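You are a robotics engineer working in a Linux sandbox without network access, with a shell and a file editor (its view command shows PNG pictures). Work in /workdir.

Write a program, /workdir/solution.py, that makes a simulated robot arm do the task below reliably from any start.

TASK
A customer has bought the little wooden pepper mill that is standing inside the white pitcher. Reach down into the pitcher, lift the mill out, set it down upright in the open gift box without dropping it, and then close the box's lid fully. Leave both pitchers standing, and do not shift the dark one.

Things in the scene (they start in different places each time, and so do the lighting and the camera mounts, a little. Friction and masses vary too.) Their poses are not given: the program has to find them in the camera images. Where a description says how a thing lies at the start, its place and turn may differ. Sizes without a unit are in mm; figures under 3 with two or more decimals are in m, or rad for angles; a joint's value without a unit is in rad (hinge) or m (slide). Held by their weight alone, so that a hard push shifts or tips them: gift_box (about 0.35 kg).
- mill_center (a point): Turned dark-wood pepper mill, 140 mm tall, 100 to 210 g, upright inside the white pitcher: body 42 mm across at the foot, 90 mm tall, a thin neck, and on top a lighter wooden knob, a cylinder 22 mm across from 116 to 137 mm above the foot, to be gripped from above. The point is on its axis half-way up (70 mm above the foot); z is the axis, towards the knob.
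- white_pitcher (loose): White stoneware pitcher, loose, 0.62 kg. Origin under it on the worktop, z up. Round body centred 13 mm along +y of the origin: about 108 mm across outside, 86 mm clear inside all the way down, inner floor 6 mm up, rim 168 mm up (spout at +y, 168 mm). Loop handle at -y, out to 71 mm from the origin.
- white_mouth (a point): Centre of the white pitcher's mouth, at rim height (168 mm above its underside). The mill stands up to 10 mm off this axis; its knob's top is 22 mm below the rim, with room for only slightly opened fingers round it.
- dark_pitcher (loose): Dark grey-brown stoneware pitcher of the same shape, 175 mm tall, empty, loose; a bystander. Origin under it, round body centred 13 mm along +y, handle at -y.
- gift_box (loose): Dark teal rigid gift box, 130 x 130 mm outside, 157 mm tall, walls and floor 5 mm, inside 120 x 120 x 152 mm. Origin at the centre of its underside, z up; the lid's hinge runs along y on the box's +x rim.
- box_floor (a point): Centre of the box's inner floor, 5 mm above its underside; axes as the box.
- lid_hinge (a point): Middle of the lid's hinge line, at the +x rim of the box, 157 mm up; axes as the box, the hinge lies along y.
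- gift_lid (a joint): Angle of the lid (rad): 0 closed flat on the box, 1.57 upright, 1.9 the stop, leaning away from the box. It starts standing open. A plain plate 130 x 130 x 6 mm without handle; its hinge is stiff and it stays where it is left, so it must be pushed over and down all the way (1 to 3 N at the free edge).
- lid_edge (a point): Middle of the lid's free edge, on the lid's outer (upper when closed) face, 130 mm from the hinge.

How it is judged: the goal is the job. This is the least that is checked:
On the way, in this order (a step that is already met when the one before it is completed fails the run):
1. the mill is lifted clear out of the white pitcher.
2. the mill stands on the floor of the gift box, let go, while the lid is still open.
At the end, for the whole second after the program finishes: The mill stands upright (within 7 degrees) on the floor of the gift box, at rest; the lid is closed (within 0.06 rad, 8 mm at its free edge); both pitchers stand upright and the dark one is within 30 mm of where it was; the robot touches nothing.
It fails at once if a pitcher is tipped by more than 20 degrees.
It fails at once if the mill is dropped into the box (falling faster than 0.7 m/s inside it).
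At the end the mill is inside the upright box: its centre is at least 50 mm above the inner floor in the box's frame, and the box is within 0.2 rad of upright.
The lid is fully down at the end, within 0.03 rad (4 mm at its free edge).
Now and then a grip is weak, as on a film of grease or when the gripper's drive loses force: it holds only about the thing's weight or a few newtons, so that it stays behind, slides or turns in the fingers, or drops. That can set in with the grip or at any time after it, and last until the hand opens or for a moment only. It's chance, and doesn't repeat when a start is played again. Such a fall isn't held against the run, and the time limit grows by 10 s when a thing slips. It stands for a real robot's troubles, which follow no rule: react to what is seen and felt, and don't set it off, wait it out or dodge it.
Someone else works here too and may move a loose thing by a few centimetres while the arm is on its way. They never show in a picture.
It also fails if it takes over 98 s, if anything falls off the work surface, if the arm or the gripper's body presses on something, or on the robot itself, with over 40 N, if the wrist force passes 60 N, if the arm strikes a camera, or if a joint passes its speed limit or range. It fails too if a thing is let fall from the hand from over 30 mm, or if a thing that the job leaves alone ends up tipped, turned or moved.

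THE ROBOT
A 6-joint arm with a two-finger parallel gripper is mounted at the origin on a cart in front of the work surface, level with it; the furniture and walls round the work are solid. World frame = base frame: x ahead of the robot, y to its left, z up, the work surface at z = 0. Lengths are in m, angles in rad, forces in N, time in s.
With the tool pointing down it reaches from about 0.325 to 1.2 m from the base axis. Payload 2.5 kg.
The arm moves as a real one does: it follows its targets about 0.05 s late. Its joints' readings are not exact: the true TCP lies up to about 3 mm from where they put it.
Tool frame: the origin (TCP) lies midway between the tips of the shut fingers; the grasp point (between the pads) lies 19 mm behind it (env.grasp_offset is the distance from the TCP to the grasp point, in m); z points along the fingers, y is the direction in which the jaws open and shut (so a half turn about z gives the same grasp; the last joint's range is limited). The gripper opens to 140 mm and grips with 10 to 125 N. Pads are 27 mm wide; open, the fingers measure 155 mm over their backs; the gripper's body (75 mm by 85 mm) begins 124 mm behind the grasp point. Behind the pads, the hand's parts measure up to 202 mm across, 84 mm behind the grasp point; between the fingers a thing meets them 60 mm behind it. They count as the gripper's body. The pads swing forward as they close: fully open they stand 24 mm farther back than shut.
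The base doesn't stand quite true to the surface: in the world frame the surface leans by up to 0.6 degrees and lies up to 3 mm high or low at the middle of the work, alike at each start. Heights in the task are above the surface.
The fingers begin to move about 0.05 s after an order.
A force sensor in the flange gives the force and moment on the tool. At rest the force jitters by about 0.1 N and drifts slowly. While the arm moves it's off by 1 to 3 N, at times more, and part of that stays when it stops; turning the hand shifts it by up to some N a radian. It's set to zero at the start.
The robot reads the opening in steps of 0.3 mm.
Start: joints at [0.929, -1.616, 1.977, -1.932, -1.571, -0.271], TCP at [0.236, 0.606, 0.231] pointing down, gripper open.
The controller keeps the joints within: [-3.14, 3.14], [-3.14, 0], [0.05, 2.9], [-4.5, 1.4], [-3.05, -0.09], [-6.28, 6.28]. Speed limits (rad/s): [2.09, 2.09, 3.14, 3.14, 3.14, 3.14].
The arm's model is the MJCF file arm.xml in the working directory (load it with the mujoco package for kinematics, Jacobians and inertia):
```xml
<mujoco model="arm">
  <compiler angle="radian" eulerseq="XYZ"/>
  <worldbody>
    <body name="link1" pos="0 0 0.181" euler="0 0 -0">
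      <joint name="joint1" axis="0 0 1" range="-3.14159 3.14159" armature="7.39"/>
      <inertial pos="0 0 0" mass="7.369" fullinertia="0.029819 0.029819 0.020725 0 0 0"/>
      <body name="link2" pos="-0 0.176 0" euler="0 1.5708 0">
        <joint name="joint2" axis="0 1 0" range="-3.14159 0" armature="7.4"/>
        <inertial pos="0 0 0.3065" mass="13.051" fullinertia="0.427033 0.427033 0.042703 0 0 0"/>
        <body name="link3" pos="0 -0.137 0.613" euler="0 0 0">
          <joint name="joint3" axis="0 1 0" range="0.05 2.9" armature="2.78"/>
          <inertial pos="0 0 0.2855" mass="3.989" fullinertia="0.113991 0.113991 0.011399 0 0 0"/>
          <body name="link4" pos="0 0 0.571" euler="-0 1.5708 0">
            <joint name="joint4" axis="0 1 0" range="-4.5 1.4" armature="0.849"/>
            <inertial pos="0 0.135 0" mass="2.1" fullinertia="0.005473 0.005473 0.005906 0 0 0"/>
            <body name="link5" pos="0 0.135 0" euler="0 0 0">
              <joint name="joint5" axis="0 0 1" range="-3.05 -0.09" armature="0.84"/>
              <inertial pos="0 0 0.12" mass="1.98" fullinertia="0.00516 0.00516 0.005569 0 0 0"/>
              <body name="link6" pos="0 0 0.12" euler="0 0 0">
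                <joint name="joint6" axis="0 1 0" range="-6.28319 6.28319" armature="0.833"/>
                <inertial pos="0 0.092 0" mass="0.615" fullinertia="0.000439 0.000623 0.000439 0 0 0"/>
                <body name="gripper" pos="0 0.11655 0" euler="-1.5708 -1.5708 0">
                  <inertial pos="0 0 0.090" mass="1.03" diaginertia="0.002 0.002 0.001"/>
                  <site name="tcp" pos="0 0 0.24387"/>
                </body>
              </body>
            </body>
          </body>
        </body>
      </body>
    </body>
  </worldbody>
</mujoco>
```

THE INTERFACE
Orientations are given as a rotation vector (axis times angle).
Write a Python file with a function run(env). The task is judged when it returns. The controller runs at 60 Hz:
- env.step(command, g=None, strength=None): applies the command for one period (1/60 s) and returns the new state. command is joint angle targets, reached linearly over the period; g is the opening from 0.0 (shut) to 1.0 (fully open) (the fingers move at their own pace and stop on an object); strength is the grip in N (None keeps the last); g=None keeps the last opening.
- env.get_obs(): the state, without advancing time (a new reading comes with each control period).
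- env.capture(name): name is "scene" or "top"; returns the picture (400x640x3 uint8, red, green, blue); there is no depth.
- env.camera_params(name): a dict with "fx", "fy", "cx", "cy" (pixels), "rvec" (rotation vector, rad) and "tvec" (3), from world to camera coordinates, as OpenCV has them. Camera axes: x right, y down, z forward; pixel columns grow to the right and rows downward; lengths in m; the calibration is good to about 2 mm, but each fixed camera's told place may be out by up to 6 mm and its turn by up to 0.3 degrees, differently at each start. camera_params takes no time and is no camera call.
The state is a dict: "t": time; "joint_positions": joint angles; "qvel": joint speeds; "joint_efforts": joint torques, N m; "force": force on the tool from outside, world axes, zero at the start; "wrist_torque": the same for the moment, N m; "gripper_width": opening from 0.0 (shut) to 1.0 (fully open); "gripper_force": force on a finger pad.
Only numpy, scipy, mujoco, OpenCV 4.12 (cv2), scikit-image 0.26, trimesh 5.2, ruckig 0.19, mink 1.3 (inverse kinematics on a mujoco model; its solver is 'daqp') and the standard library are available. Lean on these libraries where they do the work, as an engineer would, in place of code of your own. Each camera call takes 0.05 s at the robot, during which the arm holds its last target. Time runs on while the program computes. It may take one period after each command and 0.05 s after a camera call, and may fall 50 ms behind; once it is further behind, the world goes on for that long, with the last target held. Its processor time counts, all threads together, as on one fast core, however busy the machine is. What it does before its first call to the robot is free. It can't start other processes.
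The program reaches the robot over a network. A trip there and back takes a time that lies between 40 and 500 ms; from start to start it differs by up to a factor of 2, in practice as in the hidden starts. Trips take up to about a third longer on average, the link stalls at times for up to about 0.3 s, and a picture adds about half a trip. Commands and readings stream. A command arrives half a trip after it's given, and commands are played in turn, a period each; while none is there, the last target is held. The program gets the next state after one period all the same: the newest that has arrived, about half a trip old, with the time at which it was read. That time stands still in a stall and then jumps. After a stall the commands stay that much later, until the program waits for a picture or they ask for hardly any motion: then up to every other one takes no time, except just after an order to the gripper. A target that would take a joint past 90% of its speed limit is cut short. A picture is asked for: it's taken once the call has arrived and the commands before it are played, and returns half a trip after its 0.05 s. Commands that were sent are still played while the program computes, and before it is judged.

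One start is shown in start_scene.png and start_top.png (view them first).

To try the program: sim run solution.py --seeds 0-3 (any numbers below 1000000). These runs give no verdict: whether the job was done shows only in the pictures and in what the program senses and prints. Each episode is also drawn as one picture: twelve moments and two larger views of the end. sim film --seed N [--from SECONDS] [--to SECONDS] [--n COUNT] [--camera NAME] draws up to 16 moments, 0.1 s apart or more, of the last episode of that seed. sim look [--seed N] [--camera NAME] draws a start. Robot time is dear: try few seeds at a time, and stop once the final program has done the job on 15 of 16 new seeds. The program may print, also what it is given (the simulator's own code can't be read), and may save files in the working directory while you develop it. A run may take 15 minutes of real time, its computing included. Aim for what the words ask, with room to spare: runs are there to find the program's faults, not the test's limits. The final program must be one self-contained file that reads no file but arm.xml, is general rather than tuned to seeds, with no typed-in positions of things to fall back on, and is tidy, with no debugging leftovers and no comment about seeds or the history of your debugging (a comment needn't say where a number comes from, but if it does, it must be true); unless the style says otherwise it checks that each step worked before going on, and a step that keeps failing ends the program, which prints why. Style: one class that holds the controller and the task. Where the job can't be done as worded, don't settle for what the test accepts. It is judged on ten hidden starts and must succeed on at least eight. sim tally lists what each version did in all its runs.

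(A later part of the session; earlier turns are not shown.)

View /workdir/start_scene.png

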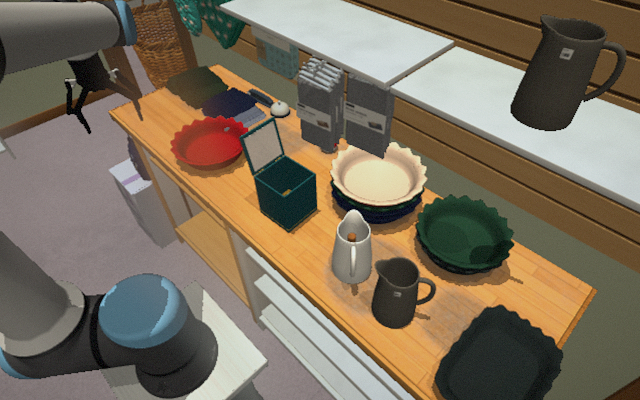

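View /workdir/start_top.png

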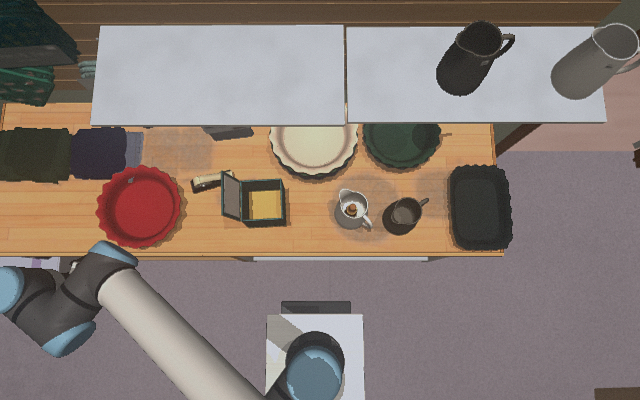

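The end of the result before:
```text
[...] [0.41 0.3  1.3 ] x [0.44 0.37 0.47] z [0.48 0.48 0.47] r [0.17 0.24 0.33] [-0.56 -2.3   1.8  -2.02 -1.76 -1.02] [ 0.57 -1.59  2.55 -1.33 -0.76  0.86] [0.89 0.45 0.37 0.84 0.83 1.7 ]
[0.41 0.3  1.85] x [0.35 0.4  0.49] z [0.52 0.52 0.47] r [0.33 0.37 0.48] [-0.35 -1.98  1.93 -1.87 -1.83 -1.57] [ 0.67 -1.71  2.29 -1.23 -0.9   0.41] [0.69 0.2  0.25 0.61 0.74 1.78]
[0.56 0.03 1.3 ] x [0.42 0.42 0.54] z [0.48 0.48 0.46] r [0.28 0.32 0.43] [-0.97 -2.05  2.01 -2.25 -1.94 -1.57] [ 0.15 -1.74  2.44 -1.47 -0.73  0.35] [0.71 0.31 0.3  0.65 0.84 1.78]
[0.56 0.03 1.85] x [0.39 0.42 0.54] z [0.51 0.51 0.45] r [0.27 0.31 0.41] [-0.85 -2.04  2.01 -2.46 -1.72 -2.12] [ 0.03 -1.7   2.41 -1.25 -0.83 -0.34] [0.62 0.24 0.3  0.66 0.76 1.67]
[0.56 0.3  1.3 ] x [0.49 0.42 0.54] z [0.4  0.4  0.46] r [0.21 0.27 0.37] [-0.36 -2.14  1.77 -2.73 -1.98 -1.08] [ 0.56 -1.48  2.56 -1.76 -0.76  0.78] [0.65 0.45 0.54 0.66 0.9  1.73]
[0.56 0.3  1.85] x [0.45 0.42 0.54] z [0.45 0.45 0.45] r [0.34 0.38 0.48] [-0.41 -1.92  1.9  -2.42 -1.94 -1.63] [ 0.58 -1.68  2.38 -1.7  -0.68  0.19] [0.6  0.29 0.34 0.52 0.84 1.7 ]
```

```bash
cd /workdir; sim run solution.py --seeds 100-107
```

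```text
seed 100: ran (67.93 s, 1.7 s of it while the program computed)
  peaks (forces smoothed over 0.04 s; joint_speed as a share of its limit): {'wrist_N': 11.47, 'joint_speed': 0.66}
  printed:
      0.0 s  the mill is in the pitcher, tilted by 5 degrees
     14.7 s  the mill has slipped, or is not seen standing
     18.7 s  the mill is in the pitcher, tilted by 5 degrees
     45.0 s  the mill stands in the box
     66.5 s  the lid is closed
seed 101: ran (52.22 s, 0.86 s of it while the program computed)
  peaks (forces smoothed over 0.04 s; joint_speed as a share of its limit): {'wrist_N': 12.18, 'joint_speed': 0.52}
  printed:
      0.0 s  the mill is in the pitcher, tilted by 2 degrees
     28.5 s  the mill stands in the box
     50.7 s  the lid is closed
seed 102: ran (53.61 s, 1.16 s of it while the program computed)
  peaks (forces smoothed over 0.04 s; joint_speed as a share of its limit): {'wrist_N': 13.78, 'joint_speed': 0.51}; upsets: ['gift_box was moved 26 mm at 20.2 s']
  printed:
      0.0 s  the mill is in the pitcher, tilted by 3 degrees
     21.1 s  the box has been moved
     29.6 s  the mill stands in the box
     52.1 s  the lid is closed
seed 103: ran (54.97 s, 0.88 s of it while the program computed)
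  peaks (forces smoothed over 0.04 s; joint_speed as a share of its limit): {'wrist_N': 13.19, 'joint_speed': 0.52}; upsets: ['gift_box was moved 18 mm at 20.6 s']
  printed:
      0.0 s  the mill is in the pitcher, tilted by 1 degrees
     21.5 s  the box has been moved
     30.3 s  the mill stands in the box
     53.4 s  the lid is closed
seed 104: ran (53.63 s, 0.93 s of it while the program computed)
  peaks (forces smoothed over 0.04 s; joint_speed as a share of its limit): {'wrist_N': 13.38, 'joint_speed': 0.5}
  printed:
      0.0 s  the mill is in the pitcher, tilted by 3 degrees
     29.1 s  the mill stands in the box
     52.1 s  the lid is closed
seed 105: ran (51.79 s, 1.07 s of it while the program computed)
  peaks (forces smoothed over 0.04 s; joint_speed as a share of its limit): {'wrist_N': 12.42, 'joint_speed': 0.52}; upsets: ['gift_box was moved 29 mm at 19.2 s']
  printed:
      0.0 s  the mill is in the pitcher, tilted by 5 degrees
     19.8 s  the box has been moved
     28.2 s  the mill stands in the box
     50.3 s  the lid is closed
seed 106: ran (52.24 s, 1.18 s of it while the program computed)
  peaks (forces smoothed over 0.04 s; joint_speed as a share of its limit): {'wrist_N': 12.24, 'joint_speed': 0.52}
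  printed:
      0.0 s  the mill is in the pitcher, tilted by 2 degrees
     28.7 s  the mill stands in the box
     50.8 s  the lid is closed
seed 107: ran (50.82 s, 1.21 s of it while the program computed)
  peaks (forces smoothed over 0.04 s; joint_speed as a share of its limit): {'wrist_N': 11.35, 'joint_speed': 0.52}
  printed:
      0.0 s  the mill is in the pitcher, tilted by 1 degrees
     27.6 s  the mill stands in the box
     49.4 s  the lid is closed
seed 100 drawn, picture: /workdir/pics/film_70_100.png
seed 101 drawn, picture: /workdir/pics/film_70_101.png
seed 102 drawn, picture: /workdir/pics/film_70_102.png
seed 103 drawn, picture: /workdir/pics/film_70_103.png
seed 104 drawn, picture: /workdir/pics/film_70_104.png
seed 105 drawn, picture: /workdir/pics/film_70_105.png
seed 106 drawn, picture: /workdir/pics/film_70_106.png
seed 107 drawn, picture: /workdir/pics/film_70_107.png
8 run
```

```bash
cd /workdir; sim run solution.py --seeds 108-115 | grep -v drawn; python -c "
import cv2,glob,numpy as np
t=[]
for s in range(100,116):
    im=cv2.imread(glob.glob(f'pics/film_*_{s}.png')[0]); x=np.vstack([im[820:980,130:480],im[790:1080,770:1120]]); x=cv2.resize(x,None,fx=1.1,fy=1.1);cv2.putText(x,str(s),(3,18),0,.6,(0,255,255),2); t.append(x)
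cv2.imwrite('m_b.png',np.vstack([np.hstack(t[i:i+4]) for i in range(0,16,4)]))"
```

View /workdir/m_b.png

```text
seed 108: ran (53.13 s, 0.98 s of it while the program computed)
  peaks (forces smoothed over 0.04 s; joint_speed as a share of its limit): {'wrist_N': 12.74, 'joint_speed': 0.5}; upsets: ['gift_box was moved 27 mm at 19.8 s']
  printed:
      0.0 s  the mill is in the pitcher, tilted by 3 degrees
     20.7 s  the box has been moved
     29.1 s  the mill stands in the box
     51.6 s  the lid is closed
seed 109: ran (51.18 s, 0.99 s of it while the program computed)
  peaks (forces smoothed over 0.04 s; joint_speed as a share of its limit): {'wrist_N': 11.91, 'joint_speed': 0.49}
  printed:
      0.0 s  the mill is in the pitcher, tilted by 4 degrees
     27.8 s  the mill stands in the box
     49.7 s  the lid is closed
seed 110: ran (52.8 s, 1.38 s of it while the program computed)
  peaks (forces smoothed over 0.04 s; joint_speed as a share of its limit): {'wrist_N': 12.43, 'joint_speed': 0.53}
  printed:
      0.0 s  the mill is in the pitcher, tilted by 4 degrees
     29.0 s  the mill stands in the box
     51.3 s  the lid is closed
seed 111: ran (53.68 s, 1.53 s of it while the program computed)
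  peaks (forces smoothed over 0.04 s; joint_speed as a share of its limit): {'wrist_N': 13.16, 'joint_speed': 0.54}
  printed:
      0.0 s  the mill is in the pitcher, tilted by 3 degrees
     29.0 s  the mill stands in the box
     52.1 s  the lid is closed
seed 112: ran (52.23 s, 0.92 s of it while the program computed)
  peaks (forces smoothed over 0.04 s; joint_speed as a share of its limit): {'wrist_N': 12.65, 'joint_speed': 0.56}
  printed:
      0.0 s  the mill is in the pitcher, tilted by 0 degrees
     28.1 s  the mill stands in the box
     50.7 s  the lid is closed
seed 113: ran (54.38 s, 1.02 s of it while the program computed)
  peaks (forces smoothed over 0.04 s; joint_speed as a share of its limit): {'wrist_N': 14.51, 'joint_speed': 0.55}
  printed:
      0.0 s  the mill is in the pitcher, tilted by 3 degrees
     29.4 s  the mill stands in the box
     52.8 s  the lid is closed
seed 114: ran (50.43 s, 1.03 s of it while the program computed)
  peaks (forces smoothed over 0.04 s; joint_speed as a share of its limit): {'wrist_N': 11.4, 'joint_speed': 0.5}
  printed:
      0.0 s  the mill is in the pitcher, tilted by 5 degrees
     27.2 s  the mill stands in the box
     49.0 s  the lid is closed
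seed 115: ran (54.37 s, 0.94 s of it while the program computed)
  peaks (forces smoothed over 0.04 s; joint_speed as a share of its limit): {'wrist_N': 14.35, 'joint_speed': 0.56}
  printed:
      0.0 s  the mill is in the pitcher, tilted by 4 degrees
     29.4 s  the mill stands in the box
     52.8 s  the lid is closed
8 run
```

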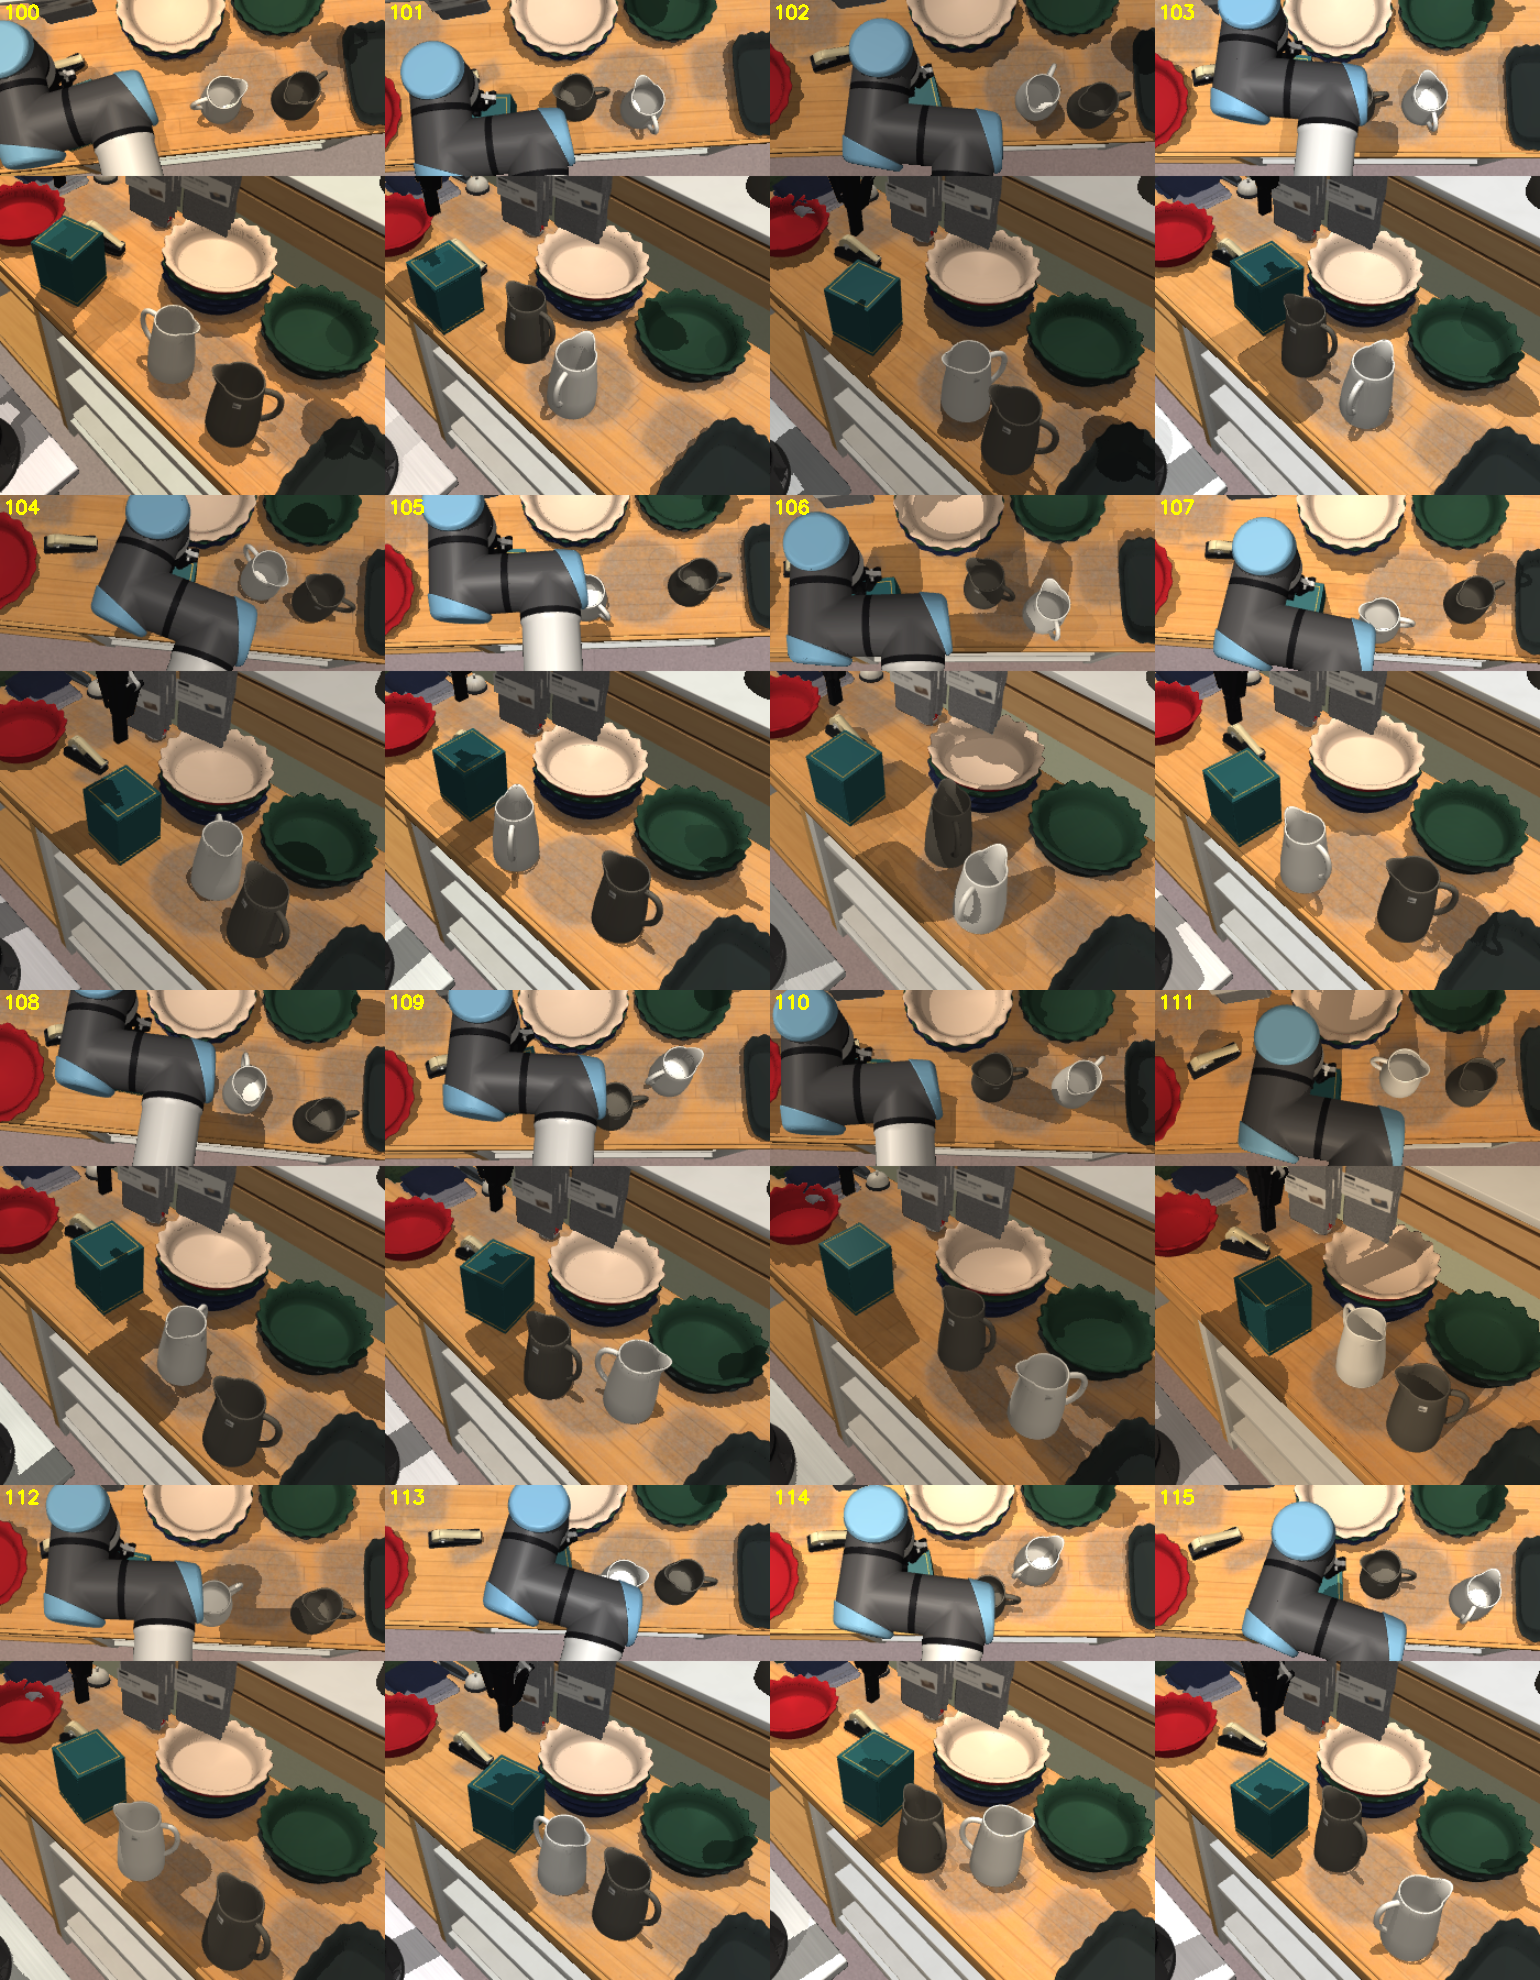

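```bash
cd /workdir; python - <<'E'
import subprocess,cv2,numpy as np
T=[66.5,50.7,52.1,53.4,52.1,50.3,50.8,49.4,51.6,49.7,51.3,52.1,50.7,52.8,49.0,52.8];t=[]
for s,x in zip(range(100,116),T):
    o=subprocess.run(f'sim film --seed {s} --from {x-8.7:.1f} --to {x-8.4:.1f} --n 2',shell=True,capture_output=True,text=True).stdout.split()[-1]
    im=cv2.imread(o);h=im.shape[0];w=h*4//3
    t.append(cv2.resize(im[int(.25*h):int(.65*h),int(.3*w):int(.6*w)],(360,360),interpolation=cv2.INTER_CUBIC))
cv2.imwrite('m_b.png',np.vstack([np.hstack(t[i:i+4]) for i in range(0,16,4)]))
E
sim tally | tail -25; grep -n -i "dbg\|seed" solution.py; awk 'length>100' solution.py; sed -n '1,52p' solution.py; sed -n '/# Task: looking/,$p' solution.py
```

View /workdir/m_b.png

```text
versions 1-1: 36 runs
version 2, dev/p1.py: 1 runs, on seeds 0; peak wrist force 61 N, highest fall 0 mm, largest shift of a thing to be left alone 0 mm
version 3, dev/logged.py: 1 runs, on seeds 0; peak wrist force 45 N, highest fall 0 mm, largest shift of a thing to be left alone 0 mm
version 4, dev/logged.py: 1 runs, on seeds 0; peak wrist force 19 N, highest fall 0 mm, largest shift of a thing to be left alone 0 mm
version 5, dev/logged.py: 8 runs, on seeds 1-8; peak wrist force 27 N, highest fall 0 mm, largest shift of a thing to be left alone 0 mm
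version 6, dev/dropped.py: 5 runs, on seeds 0-4; peak wrist force 3 N, highest fall 797 mm, largest shift of a thing to be left alone 1 mm
version 7, dev/dropped.py: 3 runs, on seeds 2-4; peak wrist force 0 N, highest fall 0 mm, largest shift of a thing to be left alone 0 mm
version 8, dev/dropped.py: 1 runs, on seeds 4; peak wrist force 3 N, highest fall 110 mm, largest shift of a thing to be left alone 0 mm
version 9, dev/dropped.py: 3 runs, on seeds 2-4; peak wrist force 13 N, highest fall 160 mm, largest shift of a thing to be left alone 0 mm
version 10, dev/dropped.py: 1 runs, on seeds 4; peak wrist force 4 N, highest fall 175 mm, largest shift of a thing to be left alone 0 mm
version 11, dev/dropped.py: 1 runs, on seeds 4; peak wrist force 18 N, highest fall 175 mm, largest shift of a thing to be left alone 0 mm
version 12, dev/dropped.py: 1 runs, on seeds 4; peak wrist force 15 N, highest fall 175 mm, largest shift of a thing to be left alone 0 mm
version 13, solution.py as it stands: 16 runs, on seeds 100-115; peak wrist force 14 N, highest fall 0 mm, largest shift of a thing to be left alone 0 mm
"""Move the pepper mill from the white pitcher into the gift box and close the lid."""
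from types import SimpleNamespace

import cv2
import mink
import mujoco
import numpy as np
import ruckig
from scipy.spatial.transform import Rotation

DT = 1 / 60
UP = np.array([0.0, 0.0, 1.0])

# Sizes of the things.
MILL_HEIGHT, KNOB_RADIUS, KNOB_BOTTOM, KNOB_TOP = 0.140, 0.011, 0.116, 0.137
KNOB_MIDDLE, FOOT_RADIUS = (KNOB_BOTTOM + KNOB_TOP) / 2, 0.021
# Rough profile of the mill: radius by height above its foot.
MILL_LEVELS = np.array([4, 14, 25, 36, 47, 58, 69, 80, 88, 120, 127, 134]) / 1000
MILL_RADII = np.array([21, 20, 18, 17, 17, 17, 18, 19, 18, 11, 11, 11]) / 1000
# The mill as a chain of balls: height above its foot and radius.
MILL_BALLS = np.array([[14, 21], [32, 18], [48, 17], [64, 18], [80, 19],
                       [104, 9], [119, 11], [131, 11.5]]) / 1000
PITCHER_FLOOR, PITCHER_RIM, PITCHER_BORE, PITCHER_RADIUS = 0.006, 0.167, 0.043, 0.056
DARK_PITCHER_SCALE = 175 / 168
# Outline of the pitcher's rim as fitted to pictures: radius by angle from the spout.
RIM_ANGLES = np.radians([0, 10, 20, 30, 45, 180])
RIM_RADII = np.array([60.5, 57, 51.5, 45.5, 41, 41]) / 1000
BOX_HALF, BOX_HEIGHT, BOX_WALL = 0.065, 0.157, 0.005
LID_LENGTH, LID_THICKNESS, LID_BORDER, LID_STOP = 0.130, 0.006, 0.008, 1.9
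LID_HANDOVER = 0.75  # From this angle the lid can be pressed straight down.
LEANING = 0.25  # A resting mill that seems tilted by less than this stands upright.

# The hand.
MAX_OPENING, PAD_HALF_WIDTH, PAD_THICKNESS = 0.140, 0.0135, 0.0075
PAD_STIFFNESS = 12000  # Grip per metre that the fingers are ordered into the knob.
GRIP = 14  # Light enough for the knob to slide before the wrist is overloaded.
PIVOT_GRIP = 3  # Holds the mill, but lets its weight turn it between the pads.
REACH_OPENING, NARROW_OPENING = 0.040, 0.034
HOVER_HEIGHT, TRAVEL_HEIGHT = 0.186, 0.325
WRIST_LENGTH = 0.36  # From the TCP to the wrist's centre.
SHELF_LIMIT = 0.54  # The wrist keeps clear of the shelf with its centre up to this x.
KNUCKLE_LIMIT = 0.525  # The same for the hand's axis when the jaws open towards the shelf.

# The part of the counter that is searched.
COUNTER_X, COUNTER_Y = (0.28, 0.68), (-0.55, 0.55)

# Corners of a cuboid's faces, anticlockwise from outside; corner = 4 * x + 2 * y + z.
FACES = np.array([[0, 1, 3, 2], [4, 6, 7, 5], [0, 4, 5, 1],
                  [2, 3, 7, 6], [0, 2, 6, 4], [1, 5, 7, 3]])


def grid(*axes):
    # Task: looking

    def survey(self):
        """Find the white pitcher and the box, with the arm out of the cameras' way."""
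        if self.first_top is not None:
            self.travel(*self.lookout, 0.5)
        self.step(g=0.0, strength=GRIP)
        self.top, self.scene = self.look("top"), self.look("scene")
        self.first_top = self.first_top or self.top
        from_above, top_clarity = find_mouth(self.top)
        self.mouth, clarity = find_mouth(self.scene, from_above)
        disagreement = np.r_[self.mouth[:2] - from_above[:2], 0]
        if min(top_clarity, clarity) < 0.15 or np.linalg.norm(disagreement) > 0.03:
            raise RuntimeError("the white pitcher is not to be seen")
        self.camera_shift["top"] += disagreement
        self.top.origin = self.top.origin + disagreement
        self.box = find_box(self.top, self.scene)
        if self.box.quality < 150:
            raise RuntimeError("the open gift box is not to be seen")

    def update_box(self):
        """Look at the box again. Returns how far it has moved."""
        self.settle()
        self.scene = self.look("scene")
        before, self.box = self.box, track_box(self.scene, self.box.pose, self.box.angle)
        if self.box.quality < 100:
            raise RuntimeError("lost sight of the gift box")
        return np.linalg.norm(self.box.pose[:2] - before.pose[:2])

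    def mill_stands_at(self, place):
        """Whether the last picture shows the knob straight above a place on the box's floor."""
        knob, contrast = find_knob(self.scene, place, BOX_WALL, 0.025)
        return contrast > 12 and np.linalg.norm(knob[:2] - place[:2]) < 0.02

    # Task: the mill

    def pack_mill(self):
        """Stand the mill in the box, picking it up again from wherever a slip has left it."""
        for _ in range(4):
            self.survey()
            where, mill = self.locate_mill()
            self.report(f"the mill is {where}, tilted by {np.degrees(mill.tilt):.0f} degrees")
            if where == "in the box" and mill.tilt < LEANING:
                return
            pick = {"in the pitcher": self.pick_from_pitcher, "in the box": self.pick_from_box,
                    "on the counter": self.pick_from_counter}[where]
            if pick(mill):
                if self.carry_to_box(mill) and self.set_down():
                    return
                self.report("the mill has slipped, or is not seen standing")
            self.set_opening(NARROW_OPENING)
        raise RuntimeError("could not get the mill into the box")

    def locate_mill(self):
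        views = self.top, self.scene
        mill = mill_inside(views, self.mouth, PITCHER_BORE, PITCHER_FLOOR, PITCHER_RIM, 2)
        if mill.quality > 0.15:
            return "in the pitcher", mill
        mill = mill_on_counter(views, self.first_top)
        if mill.quality > 0.45:
            return "on the counter", mill
        mill = mill_inside(views, self.box.pose, BOX_HALF - BOX_WALL, BOX_WALL, BOX_HEIGHT, np.inf)
        if mill.quality > 0.25:
            return "in the box", mill
        raise RuntimeError("the mill is not to be seen")

    def pick_from_pitcher(self, mill):
        """Grip the knob with the jaws across its offset from the axis, where there is most room."""
        offset = mill.knob[:2] - self.mouth[:2]
        bearing = np.arctan2(offset[1], offset[0])
        off_axis = min(0.7 * np.linalg.norm(offset), 0.017)
        along_shelf = self.mouth[0] > KNUCKLE_LIMIT and off_axis < 0.009
        self.travel(self.mouth, jaws_along(np.pi / 2 if along_shelf else bearing + np.pi / 2))
        self.move_to_height(HOVER_HEIGHT)
        self.settle()

        # One picture shows whether the pitcher is still there and how far camera and arm differ.
        scene = self.look("scene")
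        (before, was), (now, still) = (knob_in_pitcher(v, self.mouth) for v in (self.scene, scene))
        error, contrast = find_fingertips(scene, self.position, self.rotation)
        if contrast < 6 or (was > 20 and (still < 5 or np.linalg.norm(now - before) > 0.004)):
            self.report("the pitcher is no longer under the hand")
            return False
        for shift in self.camera_shift.values():
            shift -= error

        aim = self.mouth[:2] + (off_axis * heading(bearing) - error)[:2]
        opening = REACH_OPENING if off_axis < 0.012 else NARROW_OPENING
        return self.reach_for_knob(aim, mill, opening, PITCHER_RIM)

    def pick_from_box(self, mill):
        """Grip the knob of a mill that leans on the box's wall."""
        rotation = jaws_along(mill.yaw + np.pi / 2)
        half = NARROW_OPENING / 2 + PAD_THICKNESS
        fingers = grid([-PAD_HALF_WIDTH, PAD_HALF_WIDTH], [-half, half], [0]) @ rotation.T
        room = BOX_HALF - BOX_WALL - 0.004 - placed(fingers, [0, 0, -self.box.pose[2]])[0].max(0)
        aim = placed(np.clip(in_frame(mill.knob, self.box.pose), -room, room), self.box.pose)[0, :2]
        if np.any(np.abs((aim - mill.knob[:2]) @ rotation[:2, :2]) > [0.012, 0.005]):
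            raise RuntimeError("the knob lies in a corner of the box, where the fingers don't fit")
        self.travel(aim, rotation)
        return self.reach_for_knob(aim, mill, NARROW_OPENING, BOX_HEIGHT)

    def pick_from_counter(self, mill):
        """Grip the knob of a mill on the counter; a lying one is drawn upright on its foot."""
        lying = mill.tilt > LEANING
        mill.knob[2] = FOOT_RADIUS - 0.002 if lying else KNOB_MIDDLE
        pitchers = np.array([self.mouth, find_mouth(self.top, dark=True)[0]])[:, None, :2]
        outline = grid(np.linspace(-1, 1, 5), np.linspace(-1, 1, 7), [0])
        outline = outline * ([0.04, 0.066, 0] if lying else [0.018, 0.034, 0])
        for yaw in [mill.yaw + np.pi / 2] if lying else np.arange(0, np.pi, 0.4):
            hand = mill.knob + outline @ pointing_down(yaw).T
            if (np.linalg.norm(hand[:, :2] - pitchers, axis=-1).min() > PITCHER_RADIUS
                    and np.abs(in_frame(hand, self.box.pose)[:, :2]).max(1).min() > BOX_HALF
                    and mill.knob[0] < SHELF_LIMIT + 0.03):
                break
        else:
            raise RuntimeError("there is no room for the hand round the fallen mill")
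        self.travel(mill.knob, jaws_along(yaw))
        if not self.reach_for_knob(mill.knob[:2], mill, REACH_OPENING, mill.knob[2] + 0.02):
            return False
        if lying:
            opening = self.opening()
            for _ in range(3):
                self.set_opening(opening)
                opening += (self.state["gripper_force"] - PIVOT_GRIP) / PAD_STIFFNESS
            self.move_to_height(MILL_HEIGHT, 0.06)
            self.set_opening(0)
        return True

    def reach_for_knob(self, aim, mill, opening, rim):
        """Lower the fingers round the knob and grip it, creeping wherever they could land."""
        self.step(g=opening / MAX_OPENING)
        self.move(np.r_[aim, rim + 0.008], speed=0.2)
        depth = max(mill.knob[2] - self.env.grasp_offset, 0.007)
        self.knob_depth, self.tilt = mill.knob[2] - depth, 0.0
        rest_speed = 0.02 if opening == REACH_OPENING and mill.tilt < LEANING else 0.008
        if self.feel_down(mill.knob[2] + 0.006, 0.008) or self.feel_down(depth, rest_speed):
            if self.position[2] > mill.knob[2] - 0.005:
                self.report("the fingers met something on the way down")
                return False
            self.knob_depth = mill.knob[2] - self.position[2]
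        if not self.grip(2 * KNOB_RADIUS):
            self.report("the fingers missed the knob")
            return False
        return True

    def lost_mill(self):
        return self.opening() < KNOB_RADIUS

    def spot_in_box(self):
        """Where the mill is to stand: the box's middle, or short of it close to the shelf."""
        x, y, _ = self.box.pose
        return np.array([np.clip(KNUCKLE_LIMIT, x - 0.022, x), y, 0])

    def upright_rotation(self):
        """The hand rotation that holds the mill upright over the box, leaning away from the lid."""
        def pose(turn):
            yaw = self.box.pose[2] + turn + (np.pi / 2 if self.tilt > 0.15 else -np.pi / 2)
            turned = Rotation.from_euler("y", -self.tilt).as_matrix()
            return self.spot_in_box(), pointing_down(yaw) @ turned
        return pose(clear_of_shelf(lambda turn: [pose(turn)]))[1]

    def update_tilt(self):
        """Read the mill's tilt in the hand off the last picture. True if it has changed."""
        knob = self.position - self.knob_depth * self.rotation[:, 2]
        tilt, quality = tilt_in_hand(self.scene, knob, self.rotation)
        if quality < 0.3 or abs(tilt - self.tilt) < 0.12:
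            return False
        self.tilt = tilt
        return True

    def carry_to_box(self, mill):
        """Lift the mill clear and bring it upright over the box. False if it slips out."""
        if self.move_to_height(TRAVEL_HEIGHT, 0.15, self.lost_mill):
            return False
        if mill.tilt > LEANING:
            x, y, _ = self.position - self.scene.origin
            self.travel(self.position, jaws_along(np.arctan2(y, x)))
            self.update_box()
            self.update_tilt()
        for _ in range(4):
            if abs(self.tilt) > 1.05:
                raise RuntimeError("the mill hangs too crooked to be stood in the box")
            if self.travel(self.spot_in_box(), self.upright_rotation(), 0.3, self.lost_mill):
                return False
            moved = self.update_box() > 0.01
            if self.lost_mill():
                return False
            if not self.update_tilt() and not moved:
                return True
        raise RuntimeError("could not line the mill up with the box")

    def set_down(self):
        """Lower the mill until the floor bears it and let go. True if it is seen standing there."""
        fingers = self.rotation[:, 2]
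        standing = BOX_WALL + KNOB_MIDDLE + self.knob_depth * fingers[2]
        # A leaning hand needs room above the near wall, and the knob may have slid down the pads.
        place = self.position[:2] + (self.knob_depth + 0.02) * fingers[:2]
        if self.move(np.r_[place, standing + 0.032], speed=0.15, stop=self.lost_mill):
            return False
        spot = self.spot_in_box()
        if self.update_box() > 0.008:
            self.report("the box has been moved")
            self.move(self.position + self.spot_in_box() - spot, speed=0.05)
        landed = self.feel_down(standing + 0.005, 0.01) or self.feel_down(standing - 0.014, 0.003)
        if self.lost_mill():
            return False
        if not landed:
            self.report("the floor was not felt, so the knob has slid up between the pads")
        knob = self.position - self.knob_depth * fingers
        self.set_opening(REACH_OPENING)
        self.move(self.position - 0.05 * fingers, speed=0.15)
        self.move_to_height(TRAVEL_HEIGHT)
        if self.tilt:
            self.travel(self.box.pose, jaws_along(self.box.pose[2]))
        self.update_box()
        return self.mill_stands_at(knob)

    # Task: the lid

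    def close_lid(self):
        for _ in range(4):
            if self.box.angle > LID_HANDOVER + 0.15:
                self.swing_lid()
            elif self.press_lid():
                return
            self.step(g=0.0)
            self.travel(self.box.pose, jaws_along(self.box.pose[2]))
            self.update_box()
        raise RuntimeError("could not close the lid")

    def lid_grip(self, angle, radius, lean):
        """Tool pose across the lid's free edge, leaning sideways in the lid's plane."""
        position = placed(on_lid(np.array([-radius, 0, LID_THICKNESS / 2]), angle), self.box.pose)
        turn = Rotation.from_euler("ZYX", [self.box.pose[2], angle - np.pi / 2, lean])
        return position[0], turn.as_matrix() @ pointing_down(np.pi)

    def swing_lid(self):
        """Pinch the lid and turn it about its hinge: a sideways push would tip the box."""
        radius, clear = LID_LENGTH - 0.04, LID_LENGTH + 0.025
        lean = clear_of_shelf(lambda lean: [self.lid_grip(angle, clear, lean)
                                            for angle in (self.box.angle, LID_HANDOVER)])
        self.step(g=0.05 / MAX_OPENING)
        self.move(*self.lid_grip(self.box.angle, clear, lean))
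        if self.update_box() > 0.005:
            self.move(*self.lid_grip(self.box.angle, clear, lean))
        first = self.box.angle
        blocked = self.feel_towards(self.lid_grip(first, radius, lean)[0], 0.06, 5)
        rest = self.state["force"]

        def arc(share):
            self.box.angle = first + share * (LID_HANDOVER - first)
            return self.lid_grip(self.box.angle, radius, lean)

        if not blocked:
            self.move(*arc(0))
            if self.grip(LID_THICKNESS):
                self.follow(arc, radius * (first - LID_HANDOVER), 0.03,
                            lambda: np.linalg.norm(self.state["force"] - rest) > 30)
            self.set_opening(0.03)
        self.move(self.position - (clear - radius) * self.rotation[:, 2], speed=0.12)

    def press_lid(self):
        """Press the half-closed lid straight down. True if it comes to a stop on the rim."""
        spot = placed(np.array([-0.01, 0, 0]), self.box.pose)[0]
        shut = BOX_HEIGHT + LID_THICKNESS
        self.move(spot + (shut + LID_LENGTH * np.sin(LID_HANDOVER) + 0.015) * UP)
        stopped = self.feel_down(shut + 0.008, 0.04, 10) or self.feel_down(shut - 0.007, 0.002, 7)
        gap = self.position[2] - shut
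        self.move_to_height(TRAVEL_HEIGHT)
        return stopped and gap < 0.006

    def run(self):
        try:
            self.pack_mill()
            self.report("the mill stands in the box")
            self.close_lid()
            self.report("the lid is closed")
        except RuntimeError as reason:
            self.report(f"giving up: {reason}")


def run(env):
    GiftPacker(env).run()
```

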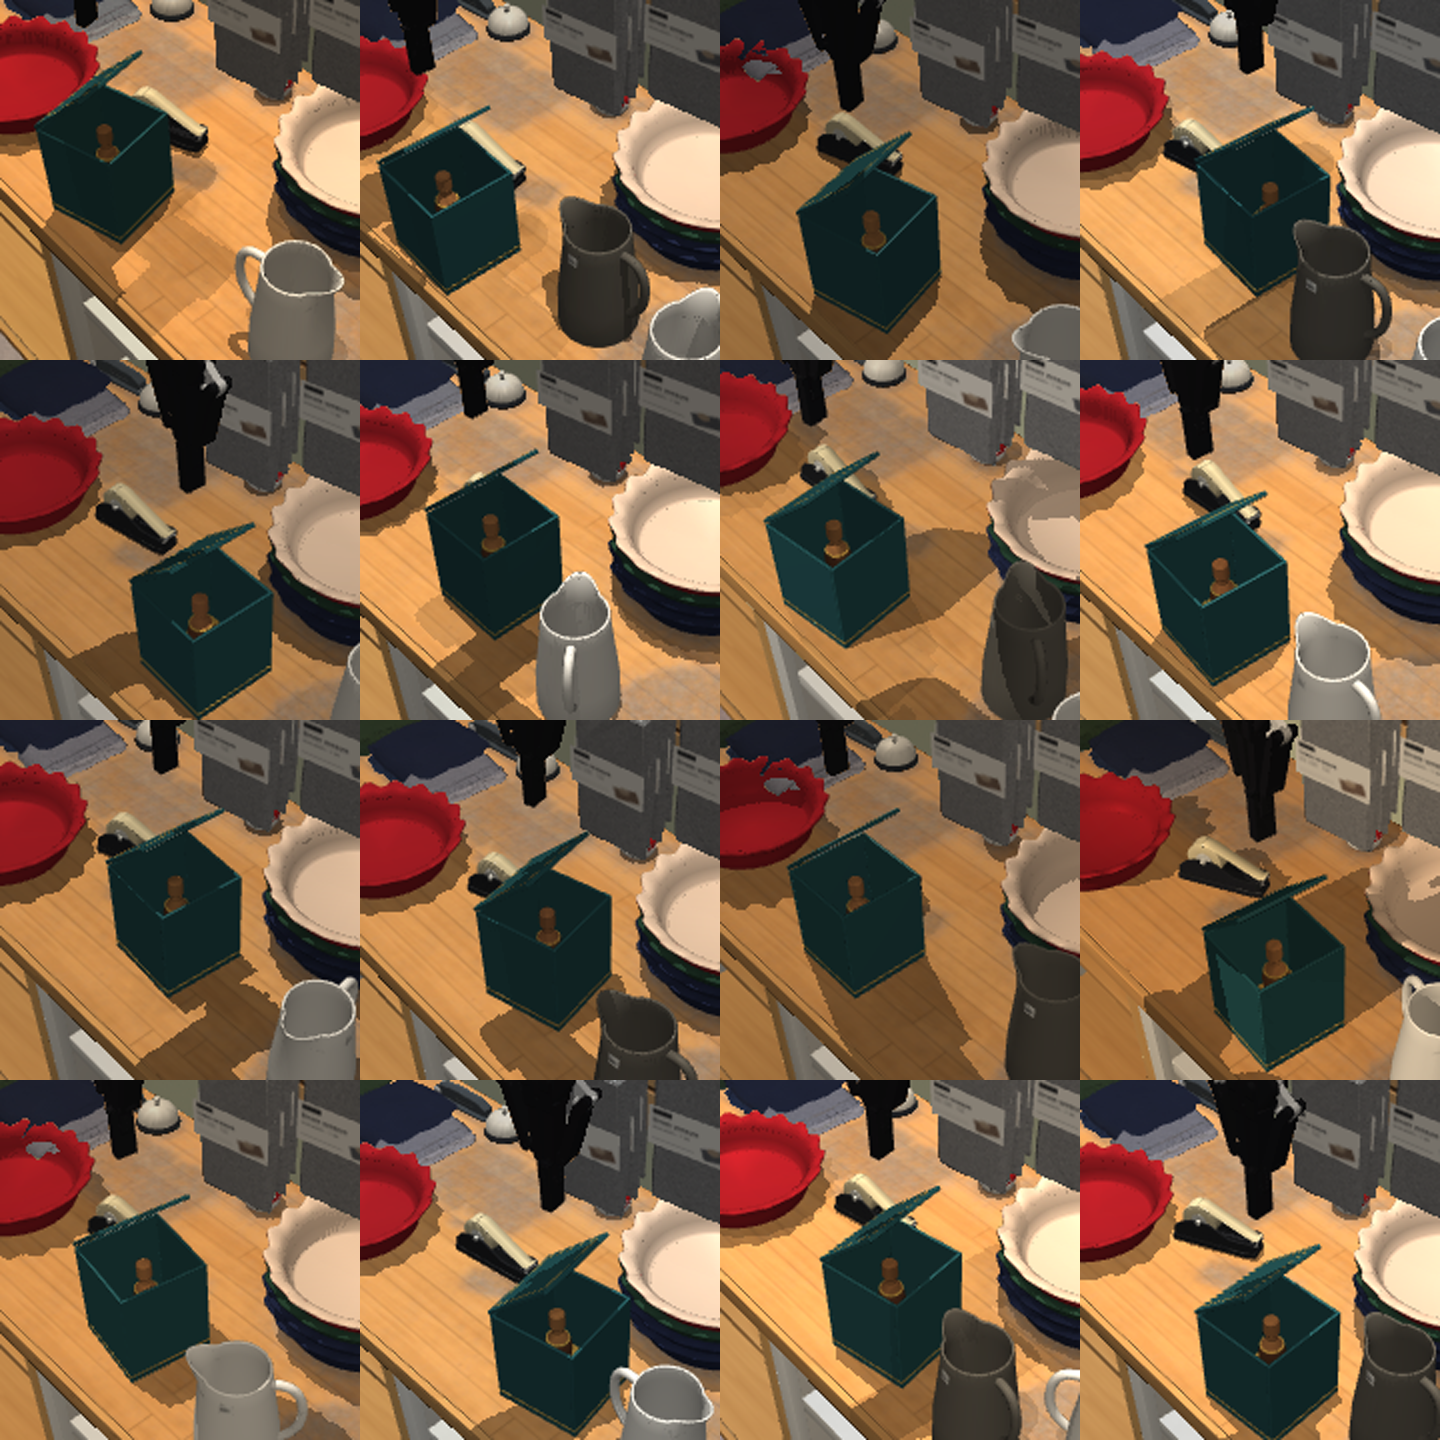

